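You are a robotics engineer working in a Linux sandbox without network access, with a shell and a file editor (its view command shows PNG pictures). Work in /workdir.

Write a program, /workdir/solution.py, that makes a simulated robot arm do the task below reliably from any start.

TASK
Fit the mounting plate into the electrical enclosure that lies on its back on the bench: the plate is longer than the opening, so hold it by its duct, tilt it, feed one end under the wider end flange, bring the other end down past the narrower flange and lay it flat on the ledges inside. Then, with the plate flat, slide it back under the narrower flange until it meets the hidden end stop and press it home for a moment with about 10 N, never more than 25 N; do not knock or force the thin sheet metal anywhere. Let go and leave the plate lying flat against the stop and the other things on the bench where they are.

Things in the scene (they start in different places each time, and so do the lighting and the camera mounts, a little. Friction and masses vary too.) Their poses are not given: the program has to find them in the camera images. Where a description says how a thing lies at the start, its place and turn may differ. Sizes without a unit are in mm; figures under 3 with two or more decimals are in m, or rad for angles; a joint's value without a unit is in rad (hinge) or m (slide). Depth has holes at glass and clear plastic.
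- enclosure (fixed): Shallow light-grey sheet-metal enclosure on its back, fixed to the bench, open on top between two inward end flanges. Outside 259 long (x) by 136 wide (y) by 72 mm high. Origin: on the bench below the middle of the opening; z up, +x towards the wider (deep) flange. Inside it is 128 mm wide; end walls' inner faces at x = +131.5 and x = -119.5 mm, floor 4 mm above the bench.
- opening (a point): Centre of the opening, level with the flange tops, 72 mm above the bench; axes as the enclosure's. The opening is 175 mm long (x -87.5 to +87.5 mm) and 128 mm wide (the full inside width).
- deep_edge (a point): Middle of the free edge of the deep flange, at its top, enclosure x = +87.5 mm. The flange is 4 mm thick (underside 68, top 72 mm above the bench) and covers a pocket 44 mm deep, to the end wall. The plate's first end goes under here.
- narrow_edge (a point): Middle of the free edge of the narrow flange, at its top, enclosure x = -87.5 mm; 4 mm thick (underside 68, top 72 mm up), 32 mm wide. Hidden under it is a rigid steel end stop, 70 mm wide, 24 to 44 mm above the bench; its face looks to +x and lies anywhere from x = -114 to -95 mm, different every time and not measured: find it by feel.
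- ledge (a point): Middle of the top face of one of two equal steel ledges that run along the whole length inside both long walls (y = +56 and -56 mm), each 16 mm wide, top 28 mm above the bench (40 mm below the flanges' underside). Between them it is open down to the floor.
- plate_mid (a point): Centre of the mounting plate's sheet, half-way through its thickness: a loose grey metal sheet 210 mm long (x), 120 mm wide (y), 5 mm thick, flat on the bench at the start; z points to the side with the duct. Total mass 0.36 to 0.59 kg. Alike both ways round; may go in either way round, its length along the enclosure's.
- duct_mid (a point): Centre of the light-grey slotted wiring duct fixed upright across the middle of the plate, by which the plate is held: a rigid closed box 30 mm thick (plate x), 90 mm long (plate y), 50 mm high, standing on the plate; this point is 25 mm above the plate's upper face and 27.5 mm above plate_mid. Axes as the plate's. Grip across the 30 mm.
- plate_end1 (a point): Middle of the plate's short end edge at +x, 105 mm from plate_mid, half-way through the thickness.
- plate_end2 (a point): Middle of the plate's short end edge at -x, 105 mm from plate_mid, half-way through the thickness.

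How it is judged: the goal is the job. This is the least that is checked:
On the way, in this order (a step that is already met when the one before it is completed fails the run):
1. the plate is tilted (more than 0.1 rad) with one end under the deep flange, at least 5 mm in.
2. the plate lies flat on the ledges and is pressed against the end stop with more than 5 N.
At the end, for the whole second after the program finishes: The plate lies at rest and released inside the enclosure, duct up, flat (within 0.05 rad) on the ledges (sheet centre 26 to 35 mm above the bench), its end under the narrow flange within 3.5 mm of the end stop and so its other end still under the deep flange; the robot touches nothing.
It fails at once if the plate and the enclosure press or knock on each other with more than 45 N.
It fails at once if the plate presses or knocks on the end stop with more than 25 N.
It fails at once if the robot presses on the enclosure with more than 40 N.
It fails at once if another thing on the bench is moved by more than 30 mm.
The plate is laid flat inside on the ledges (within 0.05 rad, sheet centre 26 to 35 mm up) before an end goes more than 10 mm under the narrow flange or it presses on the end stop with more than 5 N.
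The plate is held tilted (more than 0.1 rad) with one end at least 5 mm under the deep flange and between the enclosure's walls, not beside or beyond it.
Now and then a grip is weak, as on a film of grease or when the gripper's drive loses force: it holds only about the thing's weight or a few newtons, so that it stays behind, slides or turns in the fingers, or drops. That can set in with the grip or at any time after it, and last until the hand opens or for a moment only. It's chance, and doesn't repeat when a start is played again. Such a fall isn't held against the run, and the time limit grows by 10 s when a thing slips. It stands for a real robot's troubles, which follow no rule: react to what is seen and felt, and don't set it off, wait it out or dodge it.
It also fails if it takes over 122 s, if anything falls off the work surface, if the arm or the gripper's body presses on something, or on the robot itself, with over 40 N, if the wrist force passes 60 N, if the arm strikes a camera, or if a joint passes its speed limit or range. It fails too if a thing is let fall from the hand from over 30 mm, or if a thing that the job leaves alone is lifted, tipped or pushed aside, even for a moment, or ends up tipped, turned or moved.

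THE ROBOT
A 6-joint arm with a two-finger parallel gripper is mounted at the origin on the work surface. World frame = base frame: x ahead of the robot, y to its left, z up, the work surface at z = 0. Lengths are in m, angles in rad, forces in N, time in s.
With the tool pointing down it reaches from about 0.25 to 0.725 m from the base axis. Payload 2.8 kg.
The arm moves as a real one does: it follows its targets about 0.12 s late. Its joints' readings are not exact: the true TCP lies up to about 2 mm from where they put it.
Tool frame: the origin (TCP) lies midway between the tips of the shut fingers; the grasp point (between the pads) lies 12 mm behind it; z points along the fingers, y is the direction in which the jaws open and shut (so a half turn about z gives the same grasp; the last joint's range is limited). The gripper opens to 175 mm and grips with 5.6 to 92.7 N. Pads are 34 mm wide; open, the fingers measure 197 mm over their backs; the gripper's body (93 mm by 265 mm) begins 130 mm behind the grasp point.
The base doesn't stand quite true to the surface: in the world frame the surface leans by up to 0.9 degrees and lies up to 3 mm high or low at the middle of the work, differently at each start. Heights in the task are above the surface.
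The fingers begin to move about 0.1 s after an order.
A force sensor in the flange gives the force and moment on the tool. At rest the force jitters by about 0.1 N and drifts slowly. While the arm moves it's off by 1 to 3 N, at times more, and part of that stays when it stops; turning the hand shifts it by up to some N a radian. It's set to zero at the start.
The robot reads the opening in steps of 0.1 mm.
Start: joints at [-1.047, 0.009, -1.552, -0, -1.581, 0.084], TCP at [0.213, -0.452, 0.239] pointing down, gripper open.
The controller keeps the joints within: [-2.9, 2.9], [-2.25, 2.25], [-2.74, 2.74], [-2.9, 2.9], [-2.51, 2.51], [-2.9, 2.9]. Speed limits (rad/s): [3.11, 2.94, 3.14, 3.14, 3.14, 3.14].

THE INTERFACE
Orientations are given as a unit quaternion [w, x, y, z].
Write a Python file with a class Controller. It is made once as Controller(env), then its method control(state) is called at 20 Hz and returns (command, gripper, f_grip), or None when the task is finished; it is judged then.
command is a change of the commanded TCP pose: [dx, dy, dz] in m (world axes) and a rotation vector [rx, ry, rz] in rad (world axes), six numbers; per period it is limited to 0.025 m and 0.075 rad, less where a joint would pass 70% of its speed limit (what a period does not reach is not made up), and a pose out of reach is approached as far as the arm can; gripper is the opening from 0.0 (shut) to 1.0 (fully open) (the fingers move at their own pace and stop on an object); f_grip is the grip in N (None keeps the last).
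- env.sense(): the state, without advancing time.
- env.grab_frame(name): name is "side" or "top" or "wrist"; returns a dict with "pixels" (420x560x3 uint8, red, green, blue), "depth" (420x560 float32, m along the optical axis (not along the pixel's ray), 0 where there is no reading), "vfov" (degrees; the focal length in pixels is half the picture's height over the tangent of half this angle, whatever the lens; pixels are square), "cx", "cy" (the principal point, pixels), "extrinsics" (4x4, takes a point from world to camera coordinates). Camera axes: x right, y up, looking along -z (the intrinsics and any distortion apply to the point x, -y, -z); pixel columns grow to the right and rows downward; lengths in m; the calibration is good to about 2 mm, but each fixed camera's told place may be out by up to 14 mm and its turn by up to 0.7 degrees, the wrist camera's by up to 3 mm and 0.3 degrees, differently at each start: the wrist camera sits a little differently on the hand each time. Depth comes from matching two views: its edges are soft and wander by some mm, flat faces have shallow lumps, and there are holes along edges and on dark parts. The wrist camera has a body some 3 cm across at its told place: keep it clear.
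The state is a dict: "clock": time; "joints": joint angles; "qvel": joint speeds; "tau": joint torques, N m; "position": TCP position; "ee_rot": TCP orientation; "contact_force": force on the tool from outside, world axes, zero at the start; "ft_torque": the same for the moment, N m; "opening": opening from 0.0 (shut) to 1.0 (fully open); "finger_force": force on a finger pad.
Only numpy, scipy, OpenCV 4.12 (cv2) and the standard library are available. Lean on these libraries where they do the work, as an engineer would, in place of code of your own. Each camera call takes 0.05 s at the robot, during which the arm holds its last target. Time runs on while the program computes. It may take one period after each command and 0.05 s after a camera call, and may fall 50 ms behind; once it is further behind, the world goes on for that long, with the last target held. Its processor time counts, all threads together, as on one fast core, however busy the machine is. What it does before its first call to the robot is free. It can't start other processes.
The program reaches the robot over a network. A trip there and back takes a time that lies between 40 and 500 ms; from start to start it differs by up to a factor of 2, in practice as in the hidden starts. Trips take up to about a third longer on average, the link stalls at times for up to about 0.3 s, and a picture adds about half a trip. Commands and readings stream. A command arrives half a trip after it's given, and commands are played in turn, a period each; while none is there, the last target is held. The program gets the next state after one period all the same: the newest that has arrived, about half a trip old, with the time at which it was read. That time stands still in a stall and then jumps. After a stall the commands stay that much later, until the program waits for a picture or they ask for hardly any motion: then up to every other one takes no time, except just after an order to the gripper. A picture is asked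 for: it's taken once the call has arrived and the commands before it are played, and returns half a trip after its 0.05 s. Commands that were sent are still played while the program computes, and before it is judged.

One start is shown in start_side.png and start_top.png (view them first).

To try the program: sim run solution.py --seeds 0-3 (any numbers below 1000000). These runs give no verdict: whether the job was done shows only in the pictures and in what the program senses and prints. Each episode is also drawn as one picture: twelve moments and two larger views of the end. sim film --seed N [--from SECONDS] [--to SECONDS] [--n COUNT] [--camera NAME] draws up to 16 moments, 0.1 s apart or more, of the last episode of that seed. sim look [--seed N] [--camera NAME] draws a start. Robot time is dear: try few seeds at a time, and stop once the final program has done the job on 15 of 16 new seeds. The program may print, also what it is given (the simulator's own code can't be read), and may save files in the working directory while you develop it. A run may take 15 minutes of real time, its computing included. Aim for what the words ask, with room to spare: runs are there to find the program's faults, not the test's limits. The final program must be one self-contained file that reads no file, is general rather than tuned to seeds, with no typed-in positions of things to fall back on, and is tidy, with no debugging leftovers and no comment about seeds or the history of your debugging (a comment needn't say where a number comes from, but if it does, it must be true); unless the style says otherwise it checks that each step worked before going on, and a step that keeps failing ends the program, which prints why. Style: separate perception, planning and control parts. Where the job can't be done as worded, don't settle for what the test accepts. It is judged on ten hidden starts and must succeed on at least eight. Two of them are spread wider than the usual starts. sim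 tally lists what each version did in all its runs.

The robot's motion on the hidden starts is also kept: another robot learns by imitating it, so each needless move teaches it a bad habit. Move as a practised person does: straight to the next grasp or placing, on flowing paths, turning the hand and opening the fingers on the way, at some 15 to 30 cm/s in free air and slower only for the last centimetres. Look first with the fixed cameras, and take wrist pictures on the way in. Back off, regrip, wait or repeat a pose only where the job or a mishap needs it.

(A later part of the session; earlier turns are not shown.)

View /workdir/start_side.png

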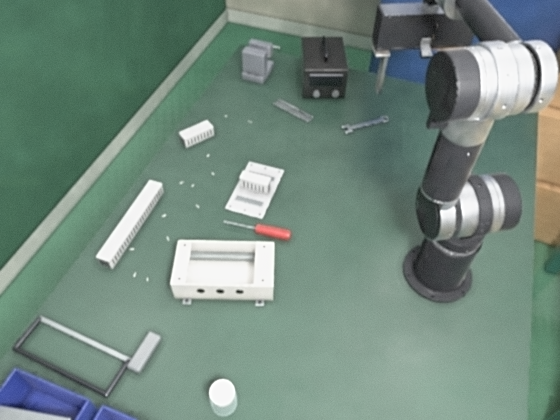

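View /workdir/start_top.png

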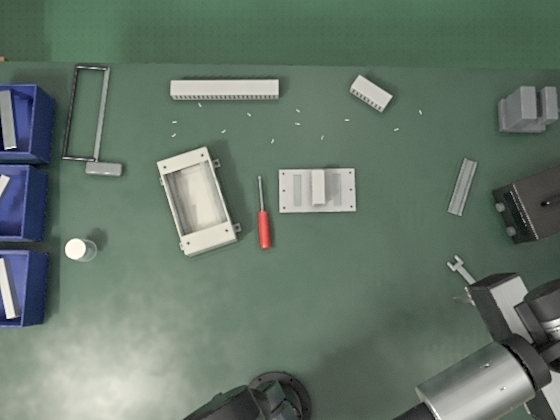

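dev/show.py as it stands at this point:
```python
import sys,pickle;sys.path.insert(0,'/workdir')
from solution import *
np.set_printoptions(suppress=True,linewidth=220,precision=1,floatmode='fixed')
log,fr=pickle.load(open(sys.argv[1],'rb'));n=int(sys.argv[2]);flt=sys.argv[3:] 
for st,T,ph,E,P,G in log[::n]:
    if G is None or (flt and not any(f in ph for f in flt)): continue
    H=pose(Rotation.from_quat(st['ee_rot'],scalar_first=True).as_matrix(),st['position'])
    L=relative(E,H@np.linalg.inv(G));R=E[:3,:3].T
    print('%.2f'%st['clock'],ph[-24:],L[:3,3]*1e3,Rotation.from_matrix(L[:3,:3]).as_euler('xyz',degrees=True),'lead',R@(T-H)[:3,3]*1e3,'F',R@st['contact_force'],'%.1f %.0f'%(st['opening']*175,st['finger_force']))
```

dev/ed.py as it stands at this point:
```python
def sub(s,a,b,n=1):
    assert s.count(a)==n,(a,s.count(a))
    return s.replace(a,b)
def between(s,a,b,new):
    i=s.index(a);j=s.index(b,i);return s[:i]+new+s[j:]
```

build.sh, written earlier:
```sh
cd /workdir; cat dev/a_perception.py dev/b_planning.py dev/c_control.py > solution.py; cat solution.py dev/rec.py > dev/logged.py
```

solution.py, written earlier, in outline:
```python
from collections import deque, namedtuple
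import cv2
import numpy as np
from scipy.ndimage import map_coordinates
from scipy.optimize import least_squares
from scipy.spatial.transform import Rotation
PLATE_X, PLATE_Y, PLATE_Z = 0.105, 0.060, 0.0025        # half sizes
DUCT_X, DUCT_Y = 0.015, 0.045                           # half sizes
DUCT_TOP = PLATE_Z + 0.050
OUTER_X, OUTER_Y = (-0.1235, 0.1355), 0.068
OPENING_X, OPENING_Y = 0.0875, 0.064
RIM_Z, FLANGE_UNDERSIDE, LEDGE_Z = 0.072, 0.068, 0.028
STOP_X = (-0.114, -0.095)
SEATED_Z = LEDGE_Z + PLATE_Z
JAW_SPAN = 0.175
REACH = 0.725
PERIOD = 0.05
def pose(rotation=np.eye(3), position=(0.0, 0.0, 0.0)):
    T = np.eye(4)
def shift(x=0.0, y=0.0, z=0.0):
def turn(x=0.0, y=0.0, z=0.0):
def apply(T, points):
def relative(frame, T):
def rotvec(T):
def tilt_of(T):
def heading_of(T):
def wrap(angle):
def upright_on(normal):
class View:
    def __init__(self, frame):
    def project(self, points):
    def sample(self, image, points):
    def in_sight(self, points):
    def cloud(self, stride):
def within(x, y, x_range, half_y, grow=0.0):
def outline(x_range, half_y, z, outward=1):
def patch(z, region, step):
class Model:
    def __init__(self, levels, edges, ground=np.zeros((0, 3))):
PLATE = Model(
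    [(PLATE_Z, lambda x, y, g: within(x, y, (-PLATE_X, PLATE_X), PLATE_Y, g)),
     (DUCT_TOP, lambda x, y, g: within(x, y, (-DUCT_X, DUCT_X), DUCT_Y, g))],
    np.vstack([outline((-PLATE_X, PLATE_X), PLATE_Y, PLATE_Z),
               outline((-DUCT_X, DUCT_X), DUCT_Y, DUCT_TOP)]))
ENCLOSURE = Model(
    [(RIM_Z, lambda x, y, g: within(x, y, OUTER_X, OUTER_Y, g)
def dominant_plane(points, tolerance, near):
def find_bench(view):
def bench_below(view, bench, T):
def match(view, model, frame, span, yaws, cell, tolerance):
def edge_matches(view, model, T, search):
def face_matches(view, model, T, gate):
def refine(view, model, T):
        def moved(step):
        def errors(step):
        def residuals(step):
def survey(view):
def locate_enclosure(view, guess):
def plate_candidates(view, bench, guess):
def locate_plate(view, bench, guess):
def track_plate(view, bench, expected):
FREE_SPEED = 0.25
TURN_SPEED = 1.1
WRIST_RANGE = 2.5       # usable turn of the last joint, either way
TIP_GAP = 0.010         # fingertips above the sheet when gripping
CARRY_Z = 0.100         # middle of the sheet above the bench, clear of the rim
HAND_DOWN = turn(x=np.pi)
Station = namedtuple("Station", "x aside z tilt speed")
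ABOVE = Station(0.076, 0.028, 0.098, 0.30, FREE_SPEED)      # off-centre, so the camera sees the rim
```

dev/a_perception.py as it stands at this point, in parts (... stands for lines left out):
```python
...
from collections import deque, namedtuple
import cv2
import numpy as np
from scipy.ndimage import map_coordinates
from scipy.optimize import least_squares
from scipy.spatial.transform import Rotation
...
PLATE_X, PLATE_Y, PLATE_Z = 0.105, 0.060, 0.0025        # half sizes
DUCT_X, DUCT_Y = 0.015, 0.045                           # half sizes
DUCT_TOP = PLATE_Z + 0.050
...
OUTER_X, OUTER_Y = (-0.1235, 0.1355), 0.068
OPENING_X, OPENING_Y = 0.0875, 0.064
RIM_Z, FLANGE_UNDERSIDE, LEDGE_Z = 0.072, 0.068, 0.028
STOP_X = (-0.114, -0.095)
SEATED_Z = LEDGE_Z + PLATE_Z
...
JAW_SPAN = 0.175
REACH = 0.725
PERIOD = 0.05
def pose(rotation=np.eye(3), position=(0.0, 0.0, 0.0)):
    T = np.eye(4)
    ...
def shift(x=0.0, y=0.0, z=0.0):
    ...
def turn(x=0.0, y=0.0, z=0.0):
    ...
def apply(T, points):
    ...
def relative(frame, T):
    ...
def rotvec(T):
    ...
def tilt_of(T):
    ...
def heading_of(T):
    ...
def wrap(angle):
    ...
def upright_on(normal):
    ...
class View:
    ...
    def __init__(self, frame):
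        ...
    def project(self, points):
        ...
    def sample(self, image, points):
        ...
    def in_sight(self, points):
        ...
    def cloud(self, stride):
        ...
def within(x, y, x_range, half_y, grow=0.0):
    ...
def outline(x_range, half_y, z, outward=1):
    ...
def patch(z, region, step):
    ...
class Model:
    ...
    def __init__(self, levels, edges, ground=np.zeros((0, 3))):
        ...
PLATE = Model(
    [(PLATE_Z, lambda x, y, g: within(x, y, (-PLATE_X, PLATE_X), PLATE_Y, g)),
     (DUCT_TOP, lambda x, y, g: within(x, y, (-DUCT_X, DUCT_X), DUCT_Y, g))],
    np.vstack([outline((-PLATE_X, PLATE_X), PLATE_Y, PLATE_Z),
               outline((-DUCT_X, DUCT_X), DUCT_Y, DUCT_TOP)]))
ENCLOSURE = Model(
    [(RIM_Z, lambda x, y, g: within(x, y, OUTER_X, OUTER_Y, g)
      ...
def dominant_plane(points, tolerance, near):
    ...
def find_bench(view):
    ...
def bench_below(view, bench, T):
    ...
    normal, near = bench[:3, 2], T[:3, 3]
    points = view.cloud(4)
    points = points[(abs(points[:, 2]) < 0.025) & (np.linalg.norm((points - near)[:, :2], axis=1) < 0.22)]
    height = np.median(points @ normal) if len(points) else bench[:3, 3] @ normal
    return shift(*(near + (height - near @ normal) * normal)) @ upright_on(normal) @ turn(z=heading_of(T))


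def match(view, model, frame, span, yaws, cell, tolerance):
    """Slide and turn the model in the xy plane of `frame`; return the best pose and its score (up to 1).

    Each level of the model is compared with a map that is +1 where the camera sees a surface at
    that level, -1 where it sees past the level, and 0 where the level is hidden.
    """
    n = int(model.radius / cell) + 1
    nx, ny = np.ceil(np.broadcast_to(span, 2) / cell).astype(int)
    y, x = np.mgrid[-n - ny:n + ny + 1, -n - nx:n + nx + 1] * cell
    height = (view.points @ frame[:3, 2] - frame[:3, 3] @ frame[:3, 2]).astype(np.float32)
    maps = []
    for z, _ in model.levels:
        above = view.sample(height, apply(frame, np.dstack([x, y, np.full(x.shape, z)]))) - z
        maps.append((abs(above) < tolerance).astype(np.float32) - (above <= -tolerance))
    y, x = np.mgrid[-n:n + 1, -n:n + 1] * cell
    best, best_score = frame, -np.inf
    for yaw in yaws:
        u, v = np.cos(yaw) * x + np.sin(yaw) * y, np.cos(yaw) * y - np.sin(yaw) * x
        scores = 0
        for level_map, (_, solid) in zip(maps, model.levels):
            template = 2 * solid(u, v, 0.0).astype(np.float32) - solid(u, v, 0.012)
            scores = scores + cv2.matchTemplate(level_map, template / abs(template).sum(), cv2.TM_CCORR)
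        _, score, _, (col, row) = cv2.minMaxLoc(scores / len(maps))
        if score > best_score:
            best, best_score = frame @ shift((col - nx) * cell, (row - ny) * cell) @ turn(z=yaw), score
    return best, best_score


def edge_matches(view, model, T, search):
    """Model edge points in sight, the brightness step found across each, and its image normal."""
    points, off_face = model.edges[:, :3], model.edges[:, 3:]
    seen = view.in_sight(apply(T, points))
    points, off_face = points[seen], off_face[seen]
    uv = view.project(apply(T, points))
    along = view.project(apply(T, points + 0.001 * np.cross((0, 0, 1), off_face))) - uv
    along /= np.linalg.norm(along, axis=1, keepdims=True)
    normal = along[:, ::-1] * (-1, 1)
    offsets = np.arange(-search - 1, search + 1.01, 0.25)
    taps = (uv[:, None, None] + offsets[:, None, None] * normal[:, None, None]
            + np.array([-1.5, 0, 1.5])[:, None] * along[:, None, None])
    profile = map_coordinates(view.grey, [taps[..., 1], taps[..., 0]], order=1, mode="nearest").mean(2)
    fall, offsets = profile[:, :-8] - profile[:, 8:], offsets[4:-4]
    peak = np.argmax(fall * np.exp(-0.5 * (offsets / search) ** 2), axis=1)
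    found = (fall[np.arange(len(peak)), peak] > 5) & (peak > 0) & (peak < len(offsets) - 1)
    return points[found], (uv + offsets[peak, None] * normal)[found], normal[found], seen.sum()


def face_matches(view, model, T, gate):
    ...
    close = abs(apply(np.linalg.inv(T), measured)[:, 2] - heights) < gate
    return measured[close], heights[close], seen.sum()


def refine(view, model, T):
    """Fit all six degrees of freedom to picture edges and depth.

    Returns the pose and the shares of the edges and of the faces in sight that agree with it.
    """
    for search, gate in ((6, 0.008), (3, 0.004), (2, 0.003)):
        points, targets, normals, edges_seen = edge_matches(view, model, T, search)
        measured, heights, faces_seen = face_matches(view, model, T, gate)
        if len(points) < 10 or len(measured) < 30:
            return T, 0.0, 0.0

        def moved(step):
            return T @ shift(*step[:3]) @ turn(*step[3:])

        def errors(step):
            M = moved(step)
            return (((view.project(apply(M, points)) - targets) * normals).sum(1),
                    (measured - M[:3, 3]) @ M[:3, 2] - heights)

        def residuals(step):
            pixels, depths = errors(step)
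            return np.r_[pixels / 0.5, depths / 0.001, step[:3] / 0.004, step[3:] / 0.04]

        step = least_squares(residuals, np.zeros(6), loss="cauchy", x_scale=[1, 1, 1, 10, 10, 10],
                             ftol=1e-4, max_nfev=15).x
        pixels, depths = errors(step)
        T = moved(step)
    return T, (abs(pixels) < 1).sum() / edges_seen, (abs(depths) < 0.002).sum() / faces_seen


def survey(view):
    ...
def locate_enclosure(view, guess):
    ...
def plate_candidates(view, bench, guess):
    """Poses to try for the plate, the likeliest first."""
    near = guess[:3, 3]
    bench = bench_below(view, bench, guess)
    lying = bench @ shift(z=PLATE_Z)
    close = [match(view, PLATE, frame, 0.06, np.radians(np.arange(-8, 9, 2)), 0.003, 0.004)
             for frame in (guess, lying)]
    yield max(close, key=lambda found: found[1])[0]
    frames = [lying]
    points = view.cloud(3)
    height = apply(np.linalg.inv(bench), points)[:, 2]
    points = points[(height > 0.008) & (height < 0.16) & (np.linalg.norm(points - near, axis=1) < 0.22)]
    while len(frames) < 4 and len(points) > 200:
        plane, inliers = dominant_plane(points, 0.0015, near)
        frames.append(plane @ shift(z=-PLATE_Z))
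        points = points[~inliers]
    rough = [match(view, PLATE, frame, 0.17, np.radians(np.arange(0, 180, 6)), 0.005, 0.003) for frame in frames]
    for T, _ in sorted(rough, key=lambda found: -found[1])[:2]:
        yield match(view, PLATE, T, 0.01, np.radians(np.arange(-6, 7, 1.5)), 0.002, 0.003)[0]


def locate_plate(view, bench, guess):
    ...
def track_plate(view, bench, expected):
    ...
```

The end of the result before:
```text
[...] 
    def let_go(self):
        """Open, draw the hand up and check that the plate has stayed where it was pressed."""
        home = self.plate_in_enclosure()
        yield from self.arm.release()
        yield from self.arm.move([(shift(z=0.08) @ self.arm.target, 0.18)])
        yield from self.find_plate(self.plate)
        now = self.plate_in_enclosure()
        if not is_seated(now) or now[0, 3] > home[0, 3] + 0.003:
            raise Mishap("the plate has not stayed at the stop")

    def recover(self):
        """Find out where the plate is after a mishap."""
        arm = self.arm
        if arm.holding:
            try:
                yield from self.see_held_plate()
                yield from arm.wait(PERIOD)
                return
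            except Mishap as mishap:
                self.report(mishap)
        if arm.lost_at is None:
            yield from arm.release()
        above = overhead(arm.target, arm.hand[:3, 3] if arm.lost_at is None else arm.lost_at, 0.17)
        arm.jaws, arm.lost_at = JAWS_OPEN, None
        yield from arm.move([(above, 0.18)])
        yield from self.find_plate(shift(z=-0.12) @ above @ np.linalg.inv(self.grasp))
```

```bash
cd /workdir; python3 - <<'E'
import sys,pickle;sys.path.insert(0,'/workdir')
from solution import *
log,fr=pickle.load(open('data/r_7682.pkl','rb'));print([(f[2]['clock'],round(f[2]['opening']*175,1)) for f in fr])
I=[]
for f in fr[2:8]:
    im=f[1]['pixels'][...,::-1].copy();v=View(f[1]);P=[l[4] for l in log if l[0]['clock']>f[2]['clock']][0]
    if P is not None:
        for u in v.project(apply(P,PLATE.edges[::2,:3])): cv2.circle(im,tuple(np.rint(u).astype(int).tolist()),0,(0,0,255))
    I.append(im)
cv2.imwrite('pics/w0.png',np.vstack([np.hstack(I[:3]),np.hstack(I[3:])]))
E
python3 dev/show.py data/r_7682.pkl 3 | awk '$1>13.6 && $1<24'
```

View /workdir/pics/w0.png

```text
[(0.3333, 175.0), (4.6917, 66.0), (11.125, 66.0), (12.8917, 66.0), (17.9583, 29.9), (20.8, 30.1), (22.6667, 30.1), (27.65, 66.0), (31.0333, 29.9), (37.3333, 33.0), (43.1667, 66.0)]
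13.72 fit_plate/pick/move [ -29.3 -212.2  224.6] [ 1.0 -0.3  2.1] lead [ -8.4  27.8 -76.9] F [ 0.2 -1.2 -0.2] 66.0 0
13.87 fit_plate/pick/move [ -31.5 -203.0  200.5] [ 1.0 -0.3  3.6] lead [ -9.0  27.8 -78.1] F [-0.3 -0.3  0.6] 66.0 0
14.03 fit_plate/pick/move [ -34.4 -192.9  174.0] [ 1.0 -0.3  5.4] lead [ -8.9  26.9 -76.8] F [0.7 0.1 0.6] 66.0 0
14.18 fit_plate/pick/move [ -37.2 -183.6  148.8] [ 0.9 -0.2  7.1] lead [ -8.6  25.8 -76.4] F [-0.6 -0.8  0.5] 66.0 0
14.32 fit_plate/pick/move [ -39.9 -174.9  125.0] [ 0.9 -0.2  8.6] lead [ -6.8  20.0 -75.9] F [-0.4 -0.7 -0.1] 66.0 0
14.47 fit_plate/pick/move [ -42.7 -165.7   99.8] [ 0.9 -0.1 10.3] lead [ -4.1  11.1 -72.8] F [-0.4 -0.6  0.4] 66.0 0
14.62 fit_plate/pick/move [ -45.1 -157.3   73.4] [ 0.9 -0.1 11.7] lead [ -1.8   2.8 -62.5] F [ 0.6 -0.5  0.3] 66.0 0
14.76 fit_plate/pick/move [ -45.9 -154.1   52.4] [ 0.8 -0.1 12.2] lead [ -1.0  -0.2 -48.6] F [ 0.3 -0.2 -0.3] 66.0 0
14.92 fit_plate/pick/move [ -46.4 -154.1   29.0] [ 0.8 -0.0 12.3] lead [ -0.5  -0.3 -26.5] F [-0.5 -0.9 -0.2] 66.0 0
15.06 te/pick/close/wait_until [ -46.2 -154.2   13.0] [ 0.7 -0.0 12.3] lead [ -0.7  -0.2 -10.4] F [ 0.4 -0.6 -1.0] 66.0 0
15.22 te/pick/close/wait_until [ -46.6 -154.1    4.5] [ 0.7  0.0 12.3] lead [-0.3 -0.3 -2.0] F [-0.2 -0.8 -0.5] 66.0 0
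15.36 te/pick/close/wait_until [ -47.0 -154.0    3.3] [ 0.7  0.1 12.3] lead [ 0.1 -0.4 -0.8] F [ 0.2 -0.3  0.2] 66.0 0
15.52 te/pick/close/wait_until [ -47.2 -154.0    3.2] [ 0.8  0.1 12.3] lead [ 0.2 -0.4 -0.7] F [ 0.0 -0.6  0.4] 38.6 0
15.68 fit_plate/carry/move [ -47.5 -154.1    3.1] [ 0.8  0.2 12.3] lead [ 0.5 -0.3  0.4] F [ 0.1 -0.6  1.5] 29.9 14
15.82 fit_plate/carry/move [ -47.5 -154.1    3.1] [ 0.8  0.2 12.3] lead [ 0.6 -0.3  7.6] F [ 0.3 -1.2  4.1] 29.9 14
15.97 fit_plate/carry/move [ -47.5 -154.1    3.1] [ 0.8  0.2 12.3] lead [ 0.5 -0.3 24.4] F [ 0.7 -1.2  5.5] 29.9 14
16.12 fit_plate/carry/move [ -47.5 -154.1    3.1] [ 0.8  0.2 12.3] lead [ 0.6 -0.3 47.4] F [-0.3 -0.9  4.7] 29.9 14
16.27 fit_plate/carry/move [ -43.4 -155.1    6.5] [ 0.5 -0.3 12.3] lead [-3.2  2.0 67.4] F [ 1.2 -0.8 -8.5] 29.9 14
16.43 fit_plate/carry/move [ -45.4 -155.1   25.6] [ 0.6 -0.1 12.4] lead [ 0.8 11.6 67.8] F [ 0.1 -0.4 -7.1] 29.9 14
16.57 fit_plate/carry/move [ -47.3 -155.1   50.8] [ 0.7  0.1 12.4] lead [ 7.5 35.2 55.8] F [ 0.3  0.1 -4.8] 29.9 14
16.72 fit_plate/carry/move [ -47.5 -153.3   73.1] [ 0.8  0.3 12.3] lead [14.5 66.3 42.1] F [-0.1 -1.1 -4.8] 29.9 14
16.88 fit_plate/carry/move [ -46.6 -143.0   94.4] [ 1.0  1.8 11.3] lead [19.8 87.6 27.9] F [-2.9 -1.3 -4.5] 29.9 14
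17.02 fit_plate/carry/move [ -41.4 -120.2  108.4] [1.2 4.8 9.1] lead [18.2 85.0 18.5] F [-0.7 -1.9 -6.0] 29.9 14
17.17 fit_plate/carry/move [-35.3 -89.9 117.2] [1.2 8.8 6.2] lead [12.7 61.4 11.3] F [ 0.2 -0.4 -5.8] 29.9 14
17.32 fit_plate/carry/move [-28.7 -57.8 124.9] [ 0.8 13.0  3.1] lead [ 5.3 29.8  3.9] F [ 1.0  0.1 -5.9] 29.9 14
17.47 fit_plate/insert/move [-30.2 -49.9 129.4] [-0.6 15.8  0.8] lead [ 0.1  7.8 -0.9] F [ 1.1  0.9 -5.8] 29.9 14
18.18 fit_plate/insert/move [-30.7 -42.4 129.1] [-0.9 17.2 -0.1] lead [ 0.5  2.2 -0.7] F [ 0.2 -1.4 -6.3] 29.9 14
18.33 fit_plate/insert/move [-30.6 -42.4 129.0] [-0.9 17.2 -0.1] lead [ 1.7  9.1 -1.3] F [ 0.3 -1.6 -6.2] 29.9 14
18.48 fit_plate/insert/move [-30.6 -42.3 129.0] [-0.9 17.2 -0.0] lead [ 3.3 19.0 -2.2] F [-0.0 -1.5 -6.0] 29.9 14
18.63 fit_plate/insert/move [-29.6 -40.1 128.7] [-0.8 17.2 -0.0] lead [ 3.9 26.9 -3.0] F [-0.5 -1.9 -5.9] 29.9 14
18.77 fit_plate/insert/move [-28.1 -34.3 127.5] [-0.7 17.1 -0.0] lead [ 3.6 28.7 -3.6] F [-0.1 -1.9 -6.2] 29.9 14
18.93 fit_plate/insert/move [-26.9 -23.0 126.8] [-0.4 17.1 -0.1] lead [ 2.6 21.4 -6.1] F [-0.0 -1.2 -6.3] 29.9 14
19.08 fit_plate/insert/move [-25.3 -12.4 125.6] [-0.2 17.2 -0.1] lead [ 0.9 12.2 -9.7] F [ 0.2 -1.5 -6.0] 29.9 14
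19.23 fit_plate/insert/move [-24.5  -5.3 123.9] [-0.0 17.2 -0.1] lead [  0.0   5.3 -13.9] F [-0.5 -1.1 -6.0] 29.9 14
19.38 fit_plate/insert/move [-24.3  -1.3 120.5] [ 0.0 17.2 -0.0] lead [ -0.2   1.3 -16.7] F [ 0.4 -0.9 -6.1] 29.9 14
19.52 fit_plate/insert/move [-25.4   0.5 117.4] [ 0.1 17.2  0.0] lead [  1.0  -0.5 -20.1] F [ 0.2 -1.5 -5.9] 29.9 14
19.68 fit_plate/insert/move [-25.5   1.1 111.8] [ 0.1 17.1 -0.0] lead [  1.2  -1.0 -21.2] F [-0.5 -1.0 -5.6] 29.9 14
19.83 fit_plate/insert/move [-24.4   0.9 104.2] [-0.0 16.9 -0.1] lead [  1.5  -0.9 -19.6] F [ 0.6 -1.9 -4.3] 29.9 14
19.98 ate/insert/move/back_off [-25.2   1.3  99.0] [ 0.0 16.9 -0.2] lead [ 0.9 -1.3 -3.9] F [-1.5 -2.3  2.8] 30.5 14
20.13 nsert/move/back_off/wait [-24.8   0.9  91.6] [ 0.1 16.5 -0.0] lead [ 0.5 -0.8 16.3] F [-1.6 -2.3  2.9] 31.7 14
20.27 nsert/move/back_off/wait [-22.8   0.0  85.2] [-0.0 16.2 -0.0] lead [-1.4 -0.0 22.6] F [-1.1 -1.5  1.1] 32.7 14
21.10 fit_plate/carry/move [-24.9  20.7 108.2] [ 8.6 16.0  0.2] lead [-0.1 -0.1  0.2] F [ 0.1 -1.2 -6.6] 30.1 14
21.12 fit_plate/carry/move [-25.0  20.8 108.2] [ 8.6 16.0  0.2] lead [-0.0 -1.0  4.1] F [ 0.1 -1.1 -6.6] 30.1 14
21.39 fit_plate/carry/move [-25.0  20.8 108.3] [ 8.6 16.0  0.2] lead [ 0.3 -9.1 12.5] F [-0.0 -1.2 -6.7] 30.1 14
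21.54 fit_plate/carry/move [-25.1  20.8 108.4] [ 8.6 16.0  0.2] lead [  1.0 -26.2  20.0] F [ 0.0 -1.0 -6.6] 30.1 14
21.69 fit_plate/carry/move [-24.9  20.6 108.6] [ 8.6 16.0  0.2] lead [  1.3 -40.9  22.4] F [ 0.1 -0.9 -6.7] 30.1 14
21.84 fit_plate/carry/move [-24.6  18.7 111.8] [ 8.3 16.0  0.2] lead [  1.2 -44.2  19.4] F [-0.1 -0.8 -7.3] 30.1 14
22.00 fit_plate/carry/wait [-25.1   9.4 121.0] [ 6.7 16.3  0.2] lead [  1.5 -35.6   9.7] F [-0.0 -0.5 -5.9] 30.1 14
22.82 fit_plate/carry/move [-23.4 -27.7 131.0] [ 0.2 17.2 -0.3] lead [ 0.2  0.2 -0.7] F [ 0.3 -1.1 -6.0] 30.1 14
22.96 fit_plate/carry/move [-23.4 -27.7 130.9] [ 0.2 17.2 -0.3] lead [ 2.2  3.1 -4.3] F [ 0.3 -1.0 -5.9] 30.1 14
23.12 fit_plate/carry/move [-23.5 -27.7 131.0] [ 0.2 17.2 -0.3] lead [  6.7   9.5 -12.4] F [ 0.1 -1.1 -5.8] 30.1 14
23.27 fit_plate/carry/move [-23.4 -27.6 130.8] [ 0.0 17.0 -0.4] lead [ 11.5  16.6 -21.4] F [-0.6 -2.4 -5.7] 30.1 14
23.43 fit_plate/carry/move [-19.3 -22.2 126.7] [ 0.1 14.8 -0.5] lead [ 12.6  18.0 -26.3] F [ 0.8 -0.9 -5.3] 30.1 14
23.57 fit_plate/carry/move [-14.6 -16.3 117.8] [ 0.0 10.9 -0.3] lead [ 11.5  15.8 -25.3] F [ 0.3 -0.8 -6.0] 30.1 14
23.73 fit_plate/carry/move [ -9.4 -10.0 108.1] [-0.0  6.7 -0.2] lead [  7.7  10.0 -22.2] F [-0.8 -1.6 -5.8] 30.1 14
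23.88 fit_plate/carry/move [-4.4 -3.6 99.6] [-0.0  2.9 -0.2] lead [  3.7   3.6 -19.2] F [-0.7 -0.6 -5.0] 30.1 14
```

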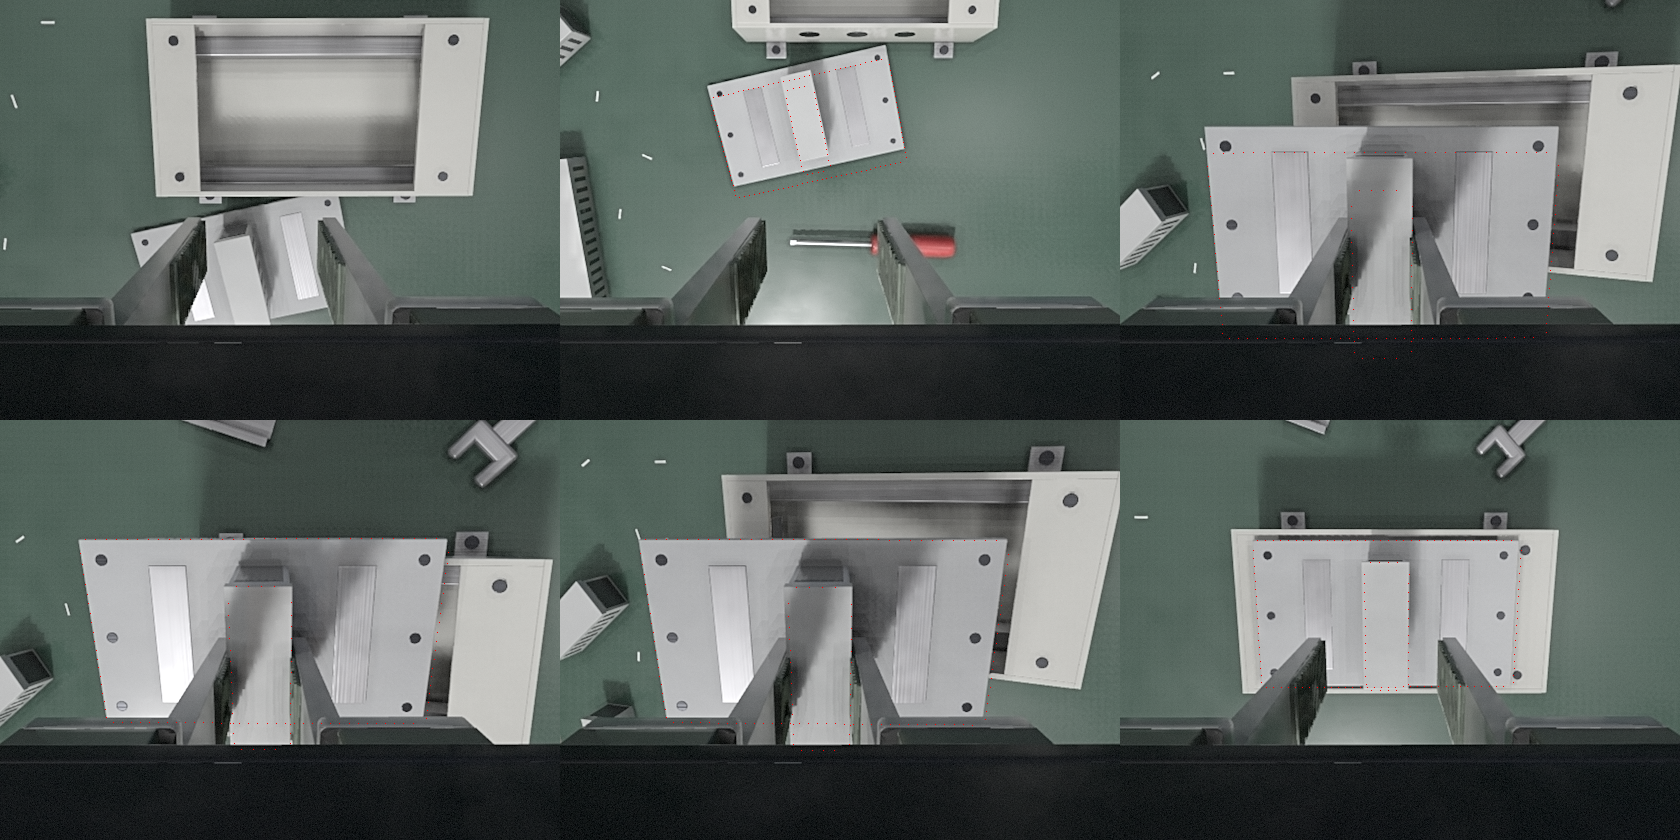

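```bash
cd /workdir; python3 - <<'E'
import sys;sys.path.insert(0,'dev')
from ed import *
s=open('dev/a_perception.py').read()
s=sub(s,"yaws, cell, tolerance):","yaws, cell, tolerances):")
s=sub(s,"    for z, _ in model.levels:\n","    for (z, _), tolerance in zip(model.levels, np.broadcast_to(tolerances, len(model.levels))):\n")
s=sub(s,'''"""Model edge points in sight, the brightness step found across each, and its image normal."""
    points, off_face = model.edges[:, :3], model.edges[:, 3:]
    seen = view.in_sight(apply(T, points))
    points, off_face = points[seen], off_face[seen]
''','''"""The model's edge rows in sight, and for each the pixel of the brightness step across it, its
    normal in the picture and whether a step was found."""
    edges = model.edges[view.in_sight(apply(T, model.edges[:, :3]))]
    points, off_face = edges[:, :3], edges[:, 3:]
''')
s=sub(s,"return points[found], (uv + offsets[peak, None] * normal)[found], normal[found], seen.sum()","return edges, uv + offsets[peak, None] * normal, normal, found")
s=sub(s,'''    Returns the pose and the shares of the edges and of the faces in sight that agree with it.
''','''    Returns the pose and the shares of the edges and of the faces in sight that agree with it. Lengthwise
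    and crosswise edges are counted apart and the worse share is given, as a fit can be off along one alone.
''')
s=sub(s,"        points, targets, normals, edges_seen = edge_matches(view, model, T, search)\n","""        edges, targets, normals, found = edge_matches(view, model, T, search)
        points, targets, normals = edges[found, :3], targets[found], normals[found]
""")
s=sub(s,"    return T, (abs(pixels) < 1).sum() / edges_seen, (abs","""    found[found] = abs(pixels) < 1
    shares = [found[runs].mean() for runs in (edges[:, 3] == 0, edges[:, 4] == 0) if runs.sum() >= 20]
    return T, min(shares, default=0.0), (abs""")
s=sub(s,"    near = guess[:3, 3]\n    bench = bench_below","    near, tolerances = guess[:3, 3], (0.0035, 0.015)\n    bench = bench_below")
s=sub(s,"0.003, 0.004)\n","0.003, tolerances)\n")
s=sub(s,"    rough = [match(view, PLATE, frame, 0.17, np.radians(np.arange(0, 180, 6)), 0.005, 0.003) for frame in frames]","    rough = [match(view, PLATE, frame, 0.17, np.radians(np.arange(0, 180, 6)), 0.005, tolerances)\n             for frame in frames]")
s=sub(s,"0.01, np.radians(np.arange(-6, 7, 1.5)), 0.002, 0.003)","0.016, np.radians(np.arange(-6, 7, 1.5)), 0.002, tolerances)")
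open('dev/a_perception.py','w').write(s)
E
sh dev/build.sh; cat > dev/t3.py <<'E'
import sys,pickle,glob;sys.path.insert(0,'/workdir')
import solution as A
from solution import *
np.set_printoptions(suppress=True,linewidth=220,precision=1,floatmode='fixed')
r0=A.refine;S=[]
def rf(*a):
    o=r0(*a);S.append('%.2f/%.2f'%o[1:]);return o
A.refine=rf
rng=np.random.default_rng(1);rows=[]
for g in sorted(glob.glob('data/r_*')):
    log,fr=pickle.load(open(g,'rb'))
    for i,f in enumerate(fr):
        if f[0]!='wrist':continue
        L=[l for l in log if l[0]['clock']>=f[2]['clock']-.01]or log[-1:];P,E=L[0][4],L[0][3]
        if P is None:continue
        v=View(f[1]);held=f[2]['opening']<.25;loc=relative(E,P)
        kind=('held' if held else 'loose')+('_in' if is_started(loc) else '_top' if loc[2,3]>.05 else '_bench')
        S.clear();rf(v,PLATE,P);rf(v,PLATE,P@shift(y=.009));rf(v,PLATE,P@shift(y=-.009));rf(v,PLATE,P@shift(x=.009));a=' '.join(S)
        S.clear();T=locate_plate(v,E,P@shift(*rng.uniform(-.02,.02,2))@turn(z=rng.uniform(-.07,.07)))
        rows.append(f"{kind} {g[7:-4]}:{i} [{a}] {S} {None if T is None else relative(P,T)[:3,3]*1e3}")
        if kind=='held_top':
            S.clear();locate_enclosure(v,E);rows[-1]+=f' E{S}'
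print('\n'.join(sorted(rows)).replace("'",""))
E
OMP_NUM_THREADS=1 python3 dev/t3.py
```

```text
held_bench 61401:2 [0.71/0.97 0.11/0.83 0.19/0.92 0.10/0.90] [0.69/0.98] [-0.0 -0.0  0.0]
held_in 11406:4 [0.21/0.99 0.18/0.95 0.18/0.99 0.18/0.98] [0.19/0.96, 0.19/0.96, 0.11/0.74] None
held_in 11406:5 [0.72/0.97 0.33/0.99 0.66/0.99 0.57/0.97] [0.73/0.99] [-0.0  3.9  0.0]
held_in 16409:3 [0.69/0.99 0.29/0.97 0.64/0.99 0.18/0.97] [0.61/0.99] [-0.0  7.4  0.0]
held_in 21661:4 [0.49/0.99 0.07/1.00 0.45/0.93 0.24/0.95] [0.49/0.99] [-0.0  0.0  0.1]
held_in 21661:5 [0.62/0.99 0.63/0.99 0.60/0.99 0.18/0.99] [0.59/0.99] [ 0.0 -6.7 -0.0]
held_in 23894:3 [0.80/0.99 0.35/0.97 0.73/0.98 0.24/0.96] [0.80/0.99] [0.0 0.0 0.0]
held_in 23894:5 [0.63/0.98 0.61/0.94 0.64/0.99 0.22/0.98] [0.61/0.94] [-0.0  7.2 -0.1]
held_in 26017:3 [0.47/0.99 0.46/0.93 0.28/0.99 0.08/0.96] [0.48/0.97] [ 1.1  0.0 -0.0]
held_in 26017:4 [0.56/0.98 0.54/0.92 0.06/0.97 0.15/0.96] [0.58/0.98] [ 0.0 -0.0 -0.0]
held_in 26017:5 [0.72/0.99 0.36/0.98 0.72/0.98 0.15/0.97] [0.71/0.99] [0.0 0.0 0.0]
held_in 26017:7 [0.62/0.99 0.24/0.98 0.63/1.00 0.31/0.99] [0.64/0.99] [-0.0  4.4  0.0]
held_in 27052:3 [0.63/0.98 0.64/0.99 0.26/0.98 0.12/0.96] [0.62/0.98] [-0.0 -4.8 -0.1]
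held_in 30718:3 [0.81/0.98 0.10/0.97 0.80/0.98 0.21/0.98] [0.81/0.98] [-0.0  0.1 -0.0]
held_in 44509:4 [0.64/0.99 0.71/0.98 0.62/0.99 0.19/1.00] [0.62/0.99] [ 0.0 -7.5 -0.1]
held_in 48482:5 [0.72/0.98 0.69/0.98 0.71/0.99 0.45/0.98] [0.70/0.98] [0.0 6.0 0.0]
held_in 5913:4 [0.63/0.98 0.63/0.99 0.12/0.99 0.36/0.99] [0.60/0.99] [ 0.0 -6.2  0.0]
held_in 59166:3 [0.79/0.99 0.79/0.99 0.10/0.97 0.18/0.99] [0.75/0.99] [-0.0  0.0  0.0]
held_in 61401:4 [0.69/0.99 0.70/0.99 0.75/0.98 0.08/0.97] [0.71/0.98] [-0.0  5.2 -0.0]
held_in 6285:3 [0.61/0.99 0.28/0.97 0.59/0.98 0.16/1.00] [0.59/0.99] [-0.7 -0.2  0.1]
held_in 6285:4 [0.68/0.99 0.15/0.98 0.67/0.99 0.41/0.98] [0.68/1.00] [ 0.1  3.8 -0.2]
held_in 6285:5 [0.69/0.97 0.31/0.99 0.54/0.99 0.14/0.99] [0.67/0.99] [ 0.0  6.9 -0.1]
held_in 63371:4 [0.67/0.99 0.74/0.99 0.15/0.98 0.19/1.00] [0.63/0.98] [ 0.0 -5.8  0.0]
held_in 70045:3 [0.63/0.99 0.61/1.00 0.61/1.00 0.00/0.00] [0.61/1.00] [-0.0  7.3 -0.0]
held_in 72079:4 [0.73/0.99 0.72/0.99 0.70/0.99 0.19/0.98] [0.70/0.99] [-0.0 -8.0 -0.1]
held_in 74382:3 [0.70/0.98 0.70/0.98 0.38/0.98 0.18/0.97] [0.65/0.98] [ 0.0 -6.9 -0.0]
held_in 74944:5 [0.68/1.00 0.64/0.99 0.26/0.98 0.10/0.97] [0.26/0.97, 0.65/0.99] [-0.0 -7.7 -0.1]
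held_in 7682:9 [0.70/0.98 0.63/0.99 0.64/0.99 0.54/0.99] [0.63/0.99] [-0.0  5.8 -0.0]
held_in 87045:3 [0.59/0.99 0.16/0.98 0.66/0.98 0.00/0.00] [0.55/1.00] [-0.1  6.6 -0.1]
held_in 92036:3 [0.53/1.00 0.80/0.98 0.49/0.99 0.20/0.98] [0.50/0.99] [ 0.1 -6.1 -0.0]
held_top 11406:2 [0.61/0.98 0.51/0.95 0.10/1.00 0.24/0.97] [0.60/0.98] [ 0.0 -0.0  0.0] E[0.91/0.99, 0.51/0.95]
held_top 16409:2 [0.69/0.98 0.18/0.94 0.07/0.98 0.12/0.96] [0.76/0.99] [ 0.0  0.0 -0.0] E[0.88/0.98, 0.50/0.97]
held_top 21661:2 [0.51/0.99 0.03/0.99 0.46/0.94 0.15/0.95] [0.50/0.99] [ 0.0 -5.5 -0.1] E[0.87/0.99, 0.40/0.96]
held_top 23894:2 [0.48/0.98 0.60/0.96 0.07/0.99 0.12/0.98] [0.45/0.99] [ 1.0  4.5 -0.0] E[0.97/0.99, 0.52/0.96]
held_top 26017:2 [0.48/0.99 0.60/0.92 0.03/0.98 0.12/0.98] [0.09/0.98, 0.49/0.99] [-1.1  0.0  0.0] E[0.90/0.99, 0.51/0.97]
held_top 27052:2 [0.64/0.98 0.00/0.00 0.63/0.99 0.28/0.97] [0.61/0.99] [-0.6 -5.1 -0.1] E[0.80/0.97, 0.46/1.00]
held_top 30718:2 [0.78/0.98 0.50/0.89 0.06/0.96 0.20/0.96] [0.21/0.97, 0.29/0.98, 0.24/0.50] None E[0.93/0.97, 0.58/0.96]
held_top 44509:3 [0.49/0.99 0.03/0.99 0.46/0.93 0.20/0.96] [0.38/0.99, 0.49/0.98] [ 0.0  0.0 -0.1] E[0.95/0.97, 0.11/0.98]
held_top 48482:2 [0.62/0.99 0.59/0.94 0.00/0.00 0.16/0.99] [0.53/0.94] [-0.4  6.0  0.0] E[1.00/0.97, 0.51/0.96]
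held_top 48482:4 [0.63/0.98 0.58/0.96 0.06/0.97 0.11/0.97] [0.55/0.98] [-0.4  2.1  0.1] E[1.00/0.97, 0.52/0.96]
held_top 5913:3 [0.51/0.99 0.01/1.00 0.47/0.98 0.32/0.94] [0.51/0.99] [-0.0 -0.0 -0.0] E[0.84/0.97, 0.39/0.96]
held_top 59166:2 [0.48/0.99 0.00/0.00 0.44/0.97 0.17/0.96] [0.50/0.98] [ 1.3 -0.0 -0.1] E[0.96/0.98, 0.42/0.97]
held_top 61401:3 [0.82/0.97 0.47/0.89 0.06/0.98 0.32/0.98] [0.86/0.97] [-0.0  0.1 -0.1] E[0.96/0.99, 0.60/0.95]
held_top 6285:2 [0.78/0.98 0.30/0.85 0.00/0.00 0.18/0.96] [0.12/0.98, 0.78/0.98] [-0.0 -0.0  0.0] E[0.95/0.98, 0.51/0.94]
held_top 63371:3 [0.49/0.97 0.11/0.99 0.47/0.92 0.14/0.95] [0.24/0.98, 0.49/0.97] [-0.0  0.0 -0.0] E[0.99/0.98, 0.50/0.96]
held_top 70045:2 [0.68/0.98 0.42/0.95 0.06/0.98 0.13/0.96] [0.57/0.97] [-0.6  0.2  0.1] E[0.99/0.98, 0.52/0.97]
held_top 72079:3 [0.78/0.98 0.08/0.99 0.61/0.99 0.18/0.96] [0.76/0.99] [ 0.0 -0.1 -0.0] E[0.92/0.99, 0.49/0.96]
held_top 74382:2 [0.49/0.97 0.05/0.97 0.44/0.95 0.09/0.97] [0.38/0.97, 0.52/0.98] [-0.0 -0.0  0.1] E[0.92/0.98, 0.45/0.96]
held_top 74944:2 [0.50/0.98 0.06/0.98 0.46/0.91 0.15/0.96] [0.49/0.98] [-0.0  0.1 -0.0] E[0.97/0.99, 0.49/0.97]
held_top 74944:4 [0.58/0.98 0.03/0.99 0.45/0.94 0.20/0.95] [0.57/0.98] [ 0.1 -7.8 -0.0] E[0.91/0.99, 0.24/0.99]
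held_top 7682:4 [0.26/0.99 0.01/0.99 0.00/0.99 0.13/0.96] [0.49/0.98] [-0.0 15.2  0.1] E[0.99/0.98, 0.42/0.99]
held_top 7682:5 [0.53/0.99 0.08/0.94 0.03/0.99 0.14/0.96] [0.13/0.98, 0.53/0.99] [-0.0  0.0  0.0] E[0.00/0.85, 0.00/0.82]
held_top 7682:6 [0.54/0.99 0.30/0.98 0.01/0.98 0.12/0.96] [0.13/0.98, 0.37/0.99, 0.18/0.49] None E[0.99/0.97, 0.39/0.98]
held_top 7682:8 [0.39/0.99 0.37/0.93 0.06/0.98 0.31/0.96] [0.23/0.97, 0.49/1.00] [ 1.7  0.1 -0.1] E[0.95/0.97, 0.53/0.95]
held_top 87045:2 [0.49/0.98 0.48/0.93 0.06/1.00 0.13/0.95] [0.25/0.97, 0.47/0.99] [ 1.7  0.1 -0.0] E[0.95/0.97, 0.51/0.95]
held_top 92036:2 [0.82/0.99 0.07/0.99 0.12/0.96 0.13/0.95] [0.82/0.99] [-0.0  0.0  0.0] E[0.96/0.98, 0.52/0.96]
loose_bench 11406:1 [0.65/0.98 0.07/0.98 0.09/0.95 0.08/0.89] [0.66/0.98] [ 0.0  0.0 -0.0]
loose_bench 16409:1 [0.65/0.98 0.01/0.97 0.00/0.98 0.06/0.90] [0.65/0.98] [-0.0  0.0  0.0]
loose_bench 21661:1 [0.60/0.98 0.06/0.91 0.06/0.99 0.08/0.88] [0.64/0.97] [ 0.0  0.0 -0.0]
loose_bench 23894:1 [0.90/0.98 0.06/0.99 0.10/0.93 0.05/0.91] [0.90/0.98] [ 0.1 -0.0 -0.0]
loose_bench 26017:1 [0.72/0.97 0.08/0.96 0.07/0.94 0.07/0.90] [0.79/0.99] [0.6 0.0 0.1]
loose_bench 27052:1 [0.67/0.97 0.00/0.98 0.04/0.99 0.08/0.87] [0.61/0.97] [-0.0 -0.0  0.0]
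loose_bench 30718:1 [0.75/0.98 0.01/0.95 0.11/0.95 0.05/0.89] [0.75/0.98] [-0.0  0.0 -0.0]
loose_bench 44509:1 [0.67/0.97 0.09/0.92 0.06/0.99 0.00/0.94] [0.68/0.98] [ 0.0 -0.0 -0.0]
loose_bench 44509:2 [1.00/0.96 0.09/0.99 0.06/0.97 0.12/0.87] [0.83/0.97] [-0.0  0.0 -0.0]
loose_bench 48482:1 [0.61/0.99 0.04/0.91 0.12/0.93 0.08/0.90] [0.61/0.99] [0.2 0.0 0.1]
loose_bench 5913:1 [0.71/0.97 0.08/0.91 0.08/0.97 0.09/0.89] [0.59/0.97] [ 1.0 -0.0  0.0]
loose_bench 5913:2 [0.77/0.97 0.14/0.87 0.09/0.86 0.38/0.96] [0.77/0.97] [ 0.0  0.0 -0.1]
loose_bench 59166:1 [0.69/0.97 0.06/0.91 0.08/0.98 0.07/0.89] [0.67/0.99] [ 0.7  0.0 -0.1]
loose_bench 61401:1 [0.73/0.98 0.02/0.90 0.16/0.93 0.06/0.89] [0.73/0.98] [-0.1 -0.0  0.0]
loose_bench 6285:1 [0.70/0.98 0.15/0.84 0.11/0.95 0.08/0.90] [0.64/0.98] [-0.0  0.0  0.0]
loose_bench 63371:1 [0.73/0.97 0.15/0.92 0.12/0.91 0.05/0.87] [0.70/0.96] [-0.0 -0.0  0.0]
loose_bench 63371:2 [0.68/0.97 0.03/0.91 0.02/0.97 0.21/0.92] [0.68/0.97] [ 0.0 -0.1 -0.2]
loose_bench 70045:1 [0.80/0.97 0.15/0.85 0.07/0.93 0.00/0.96] [0.80/0.98] [-0.0  0.0  0.0]
loose_bench 72079:1 [0.77/0.97 0.15/0.93 0.09/0.89 0.04/0.88] [0.76/0.97] [ 0.0 -0.0  0.0]
loose_bench 72079:2 [0.83/0.98 0.18/0.84 0.03/0.97 0.23/0.92] [0.83/0.97] [ 0.0  0.0 -0.0]
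loose_bench 74382:1 [0.75/0.97 0.06/0.92 0.00/0.97 0.01/0.91] [0.74/0.97] [-0.0 -0.0 -0.0]
loose_bench 74944:1 [0.75/0.96 0.09/0.91 0.09/0.90 0.06/0.90] [0.75/0.96] [ 0.0 -0.0  0.0]
loose_bench 7682:1 [0.49/0.98 0.10/0.85 0.18/0.93 0.06/0.88] [0.52/0.98] [ 0.0 -0.0  0.0]
loose_bench 7682:3 [0.06/0.86 0.81/0.93 0.06/0.82 0.05/0.73] [0.81/0.93] [-0.1 14.5 -0.1]
loose_bench 87045:1 [0.52/0.98 0.06/0.96 0.06/0.94 0.03/0.91] [0.56/0.96] [ 1.0  0.0 -0.0]
loose_bench 92036:1 [0.74/0.97 0.12/0.91 0.11/0.90 0.08/0.89] [0.73/0.98] [ 0.0  0.0 -0.0]
loose_in 11406:3 [0.39/0.97 0.46/0.95 0.40/0.94 0.16/0.98] [0.36/0.97, 0.21/0.98, 0.00/0.00] None
loose_in 11406:6 [0.50/0.98 0.00/0.99 0.11/0.97 0.06/0.98] [0.50/0.98] [ 2.3  0.1 -0.1]
loose_in 16409:4 [0.50/0.99 0.19/0.98 0.48/0.97 0.00/0.99] [0.50/0.99] [ 2.0 -0.0 -0.0]
loose_in 21661:3 [0.77/0.98 0.26/0.97 0.61/0.91 0.14/0.94] [0.77/0.98] [ 0.0 -0.0 -0.0]
loose_in 21661:6 [0.60/0.98 0.58/0.94 0.32/0.98 0.00/0.93] [0.60/0.97] [0.1 0.1 0.0]
loose_in 23894:4 [0.50/0.97 0.21/0.98 0.50/0.96 0.03/0.96] [0.52/0.97] [ 1.6 -0.0 -0.0]
loose_in 23894:6 [0.50/0.98 0.42/0.97 0.52/0.98 0.10/0.94] [0.50/0.98] [-0.0 -0.1 -0.0]
loose_in 26017:6 [0.69/0.98 0.19/0.98 0.45/0.99 0.34/0.98] [0.69/0.98] [0.0 0.0 0.0]
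loose_in 26017:8 [0.50/0.99 0.17/0.98 0.32/0.97 0.21/0.96] [0.50/0.99] [-1.9  0.0  0.0]
loose_in 27052:4 [0.52/0.99 0.54/0.97 0.27/0.97 0.02/0.96] [0.52/0.99] [-0.0 -0.0 -0.1]
loose_in 30718:4 [0.52/0.99 0.50/0.97 0.33/0.96 0.07/0.93] [0.52/0.99] [ 0.0  0.0 -0.0]
loose_in 44509:5 [0.50/0.99 0.46/0.96 0.48/0.99 0.00/0.95] [0.50/0.99] [ 0.0 -0.0  0.0]
loose_in 48482:6 [0.52/0.97 0.15/0.98 0.36/0.94 0.26/0.94] [0.52/0.97] [-0.0  0.0 -0.0]
loose_in 5913:5 [0.48/0.98 0.26/0.98 0.21/0.96 0.23/0.94] [0.50/0.98] [-1.0  0.4  0.1]
loose_in 59166:4 [0.50/0.99 0.11/0.96 0.19/0.98 0.03/0.98] [0.50/0.99] [0.0 0.0 0.0]
loose_in 61401:5 [0.50/0.97 0.48/0.97 0.48/0.95 0.02/0.97] [0.50/0.97] [-0.0 -0.1  0.0]
loose_in 6285:6 [0.50/0.98 0.29/0.96 0.39/0.97 0.26/0.95] [0.50/0.99] [ 0.0 -0.0  0.0]
loose_in 63371:5 [0.50/0.98 0.15/0.96 0.28/0.98 0.00/0.97] [0.46/0.98] [ 1.2 -0.3  0.1]
loose_in 70045:4 [0.50/0.99 0.48/0.99 0.33/0.96 0.02/0.97] [0.59/0.98] [-1.8 -0.0 -0.0]
loose_in 72079:5 [0.50/0.99 0.29/0.96 0.46/0.99 0.04/0.96] [0.50/0.99] [ 0.0  0.0 -0.0]
loose_in 74382:4 [0.50/0.98 0.47/0.98 0.48/0.99 0.17/0.93] [0.50/0.98] [-2.0 -0.1 -0.0]
loose_in 74944:6 [0.55/0.98 0.55/0.96 0.19/0.97 0.05/0.98] [0.55/0.98] [0.0 0.0 0.0]
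loose_in 7682:10 [0.52/0.99 0.48/0.99 0.16/0.95 0.33/0.95] [0.54/0.99] [-0.1  0.3 -0.1]
loose_in 87045:4 [0.57/0.99 0.33/0.98 0.23/0.95 0.11/0.97] [0.56/0.99] [-0.0 -0.1 -0.0]
loose_in 92036:4 [0.50/0.98 0.48/0.97 0.48/0.98 0.00/0.98] [0.50/0.97] [-1.9 -0.2 -0.0]
loose_top 48482:3 [0.65/0.96 0.25/0.86 0.14/0.90 0.08/0.90] [0.55/0.96] [-0.0 -0.0 -0.0]
loose_top 74944:3 [0.49/0.99 0.16/0.96 0.47/0.99 0.02/0.92] [0.50/0.99] [-0.0 -0.0  0.0]
loose_top 7682:7 [0.53/0.99 0.52/0.91 0.17/0.98 0.05/0.89] [0.53/0.99] [0.0 0.0 0.0]
```

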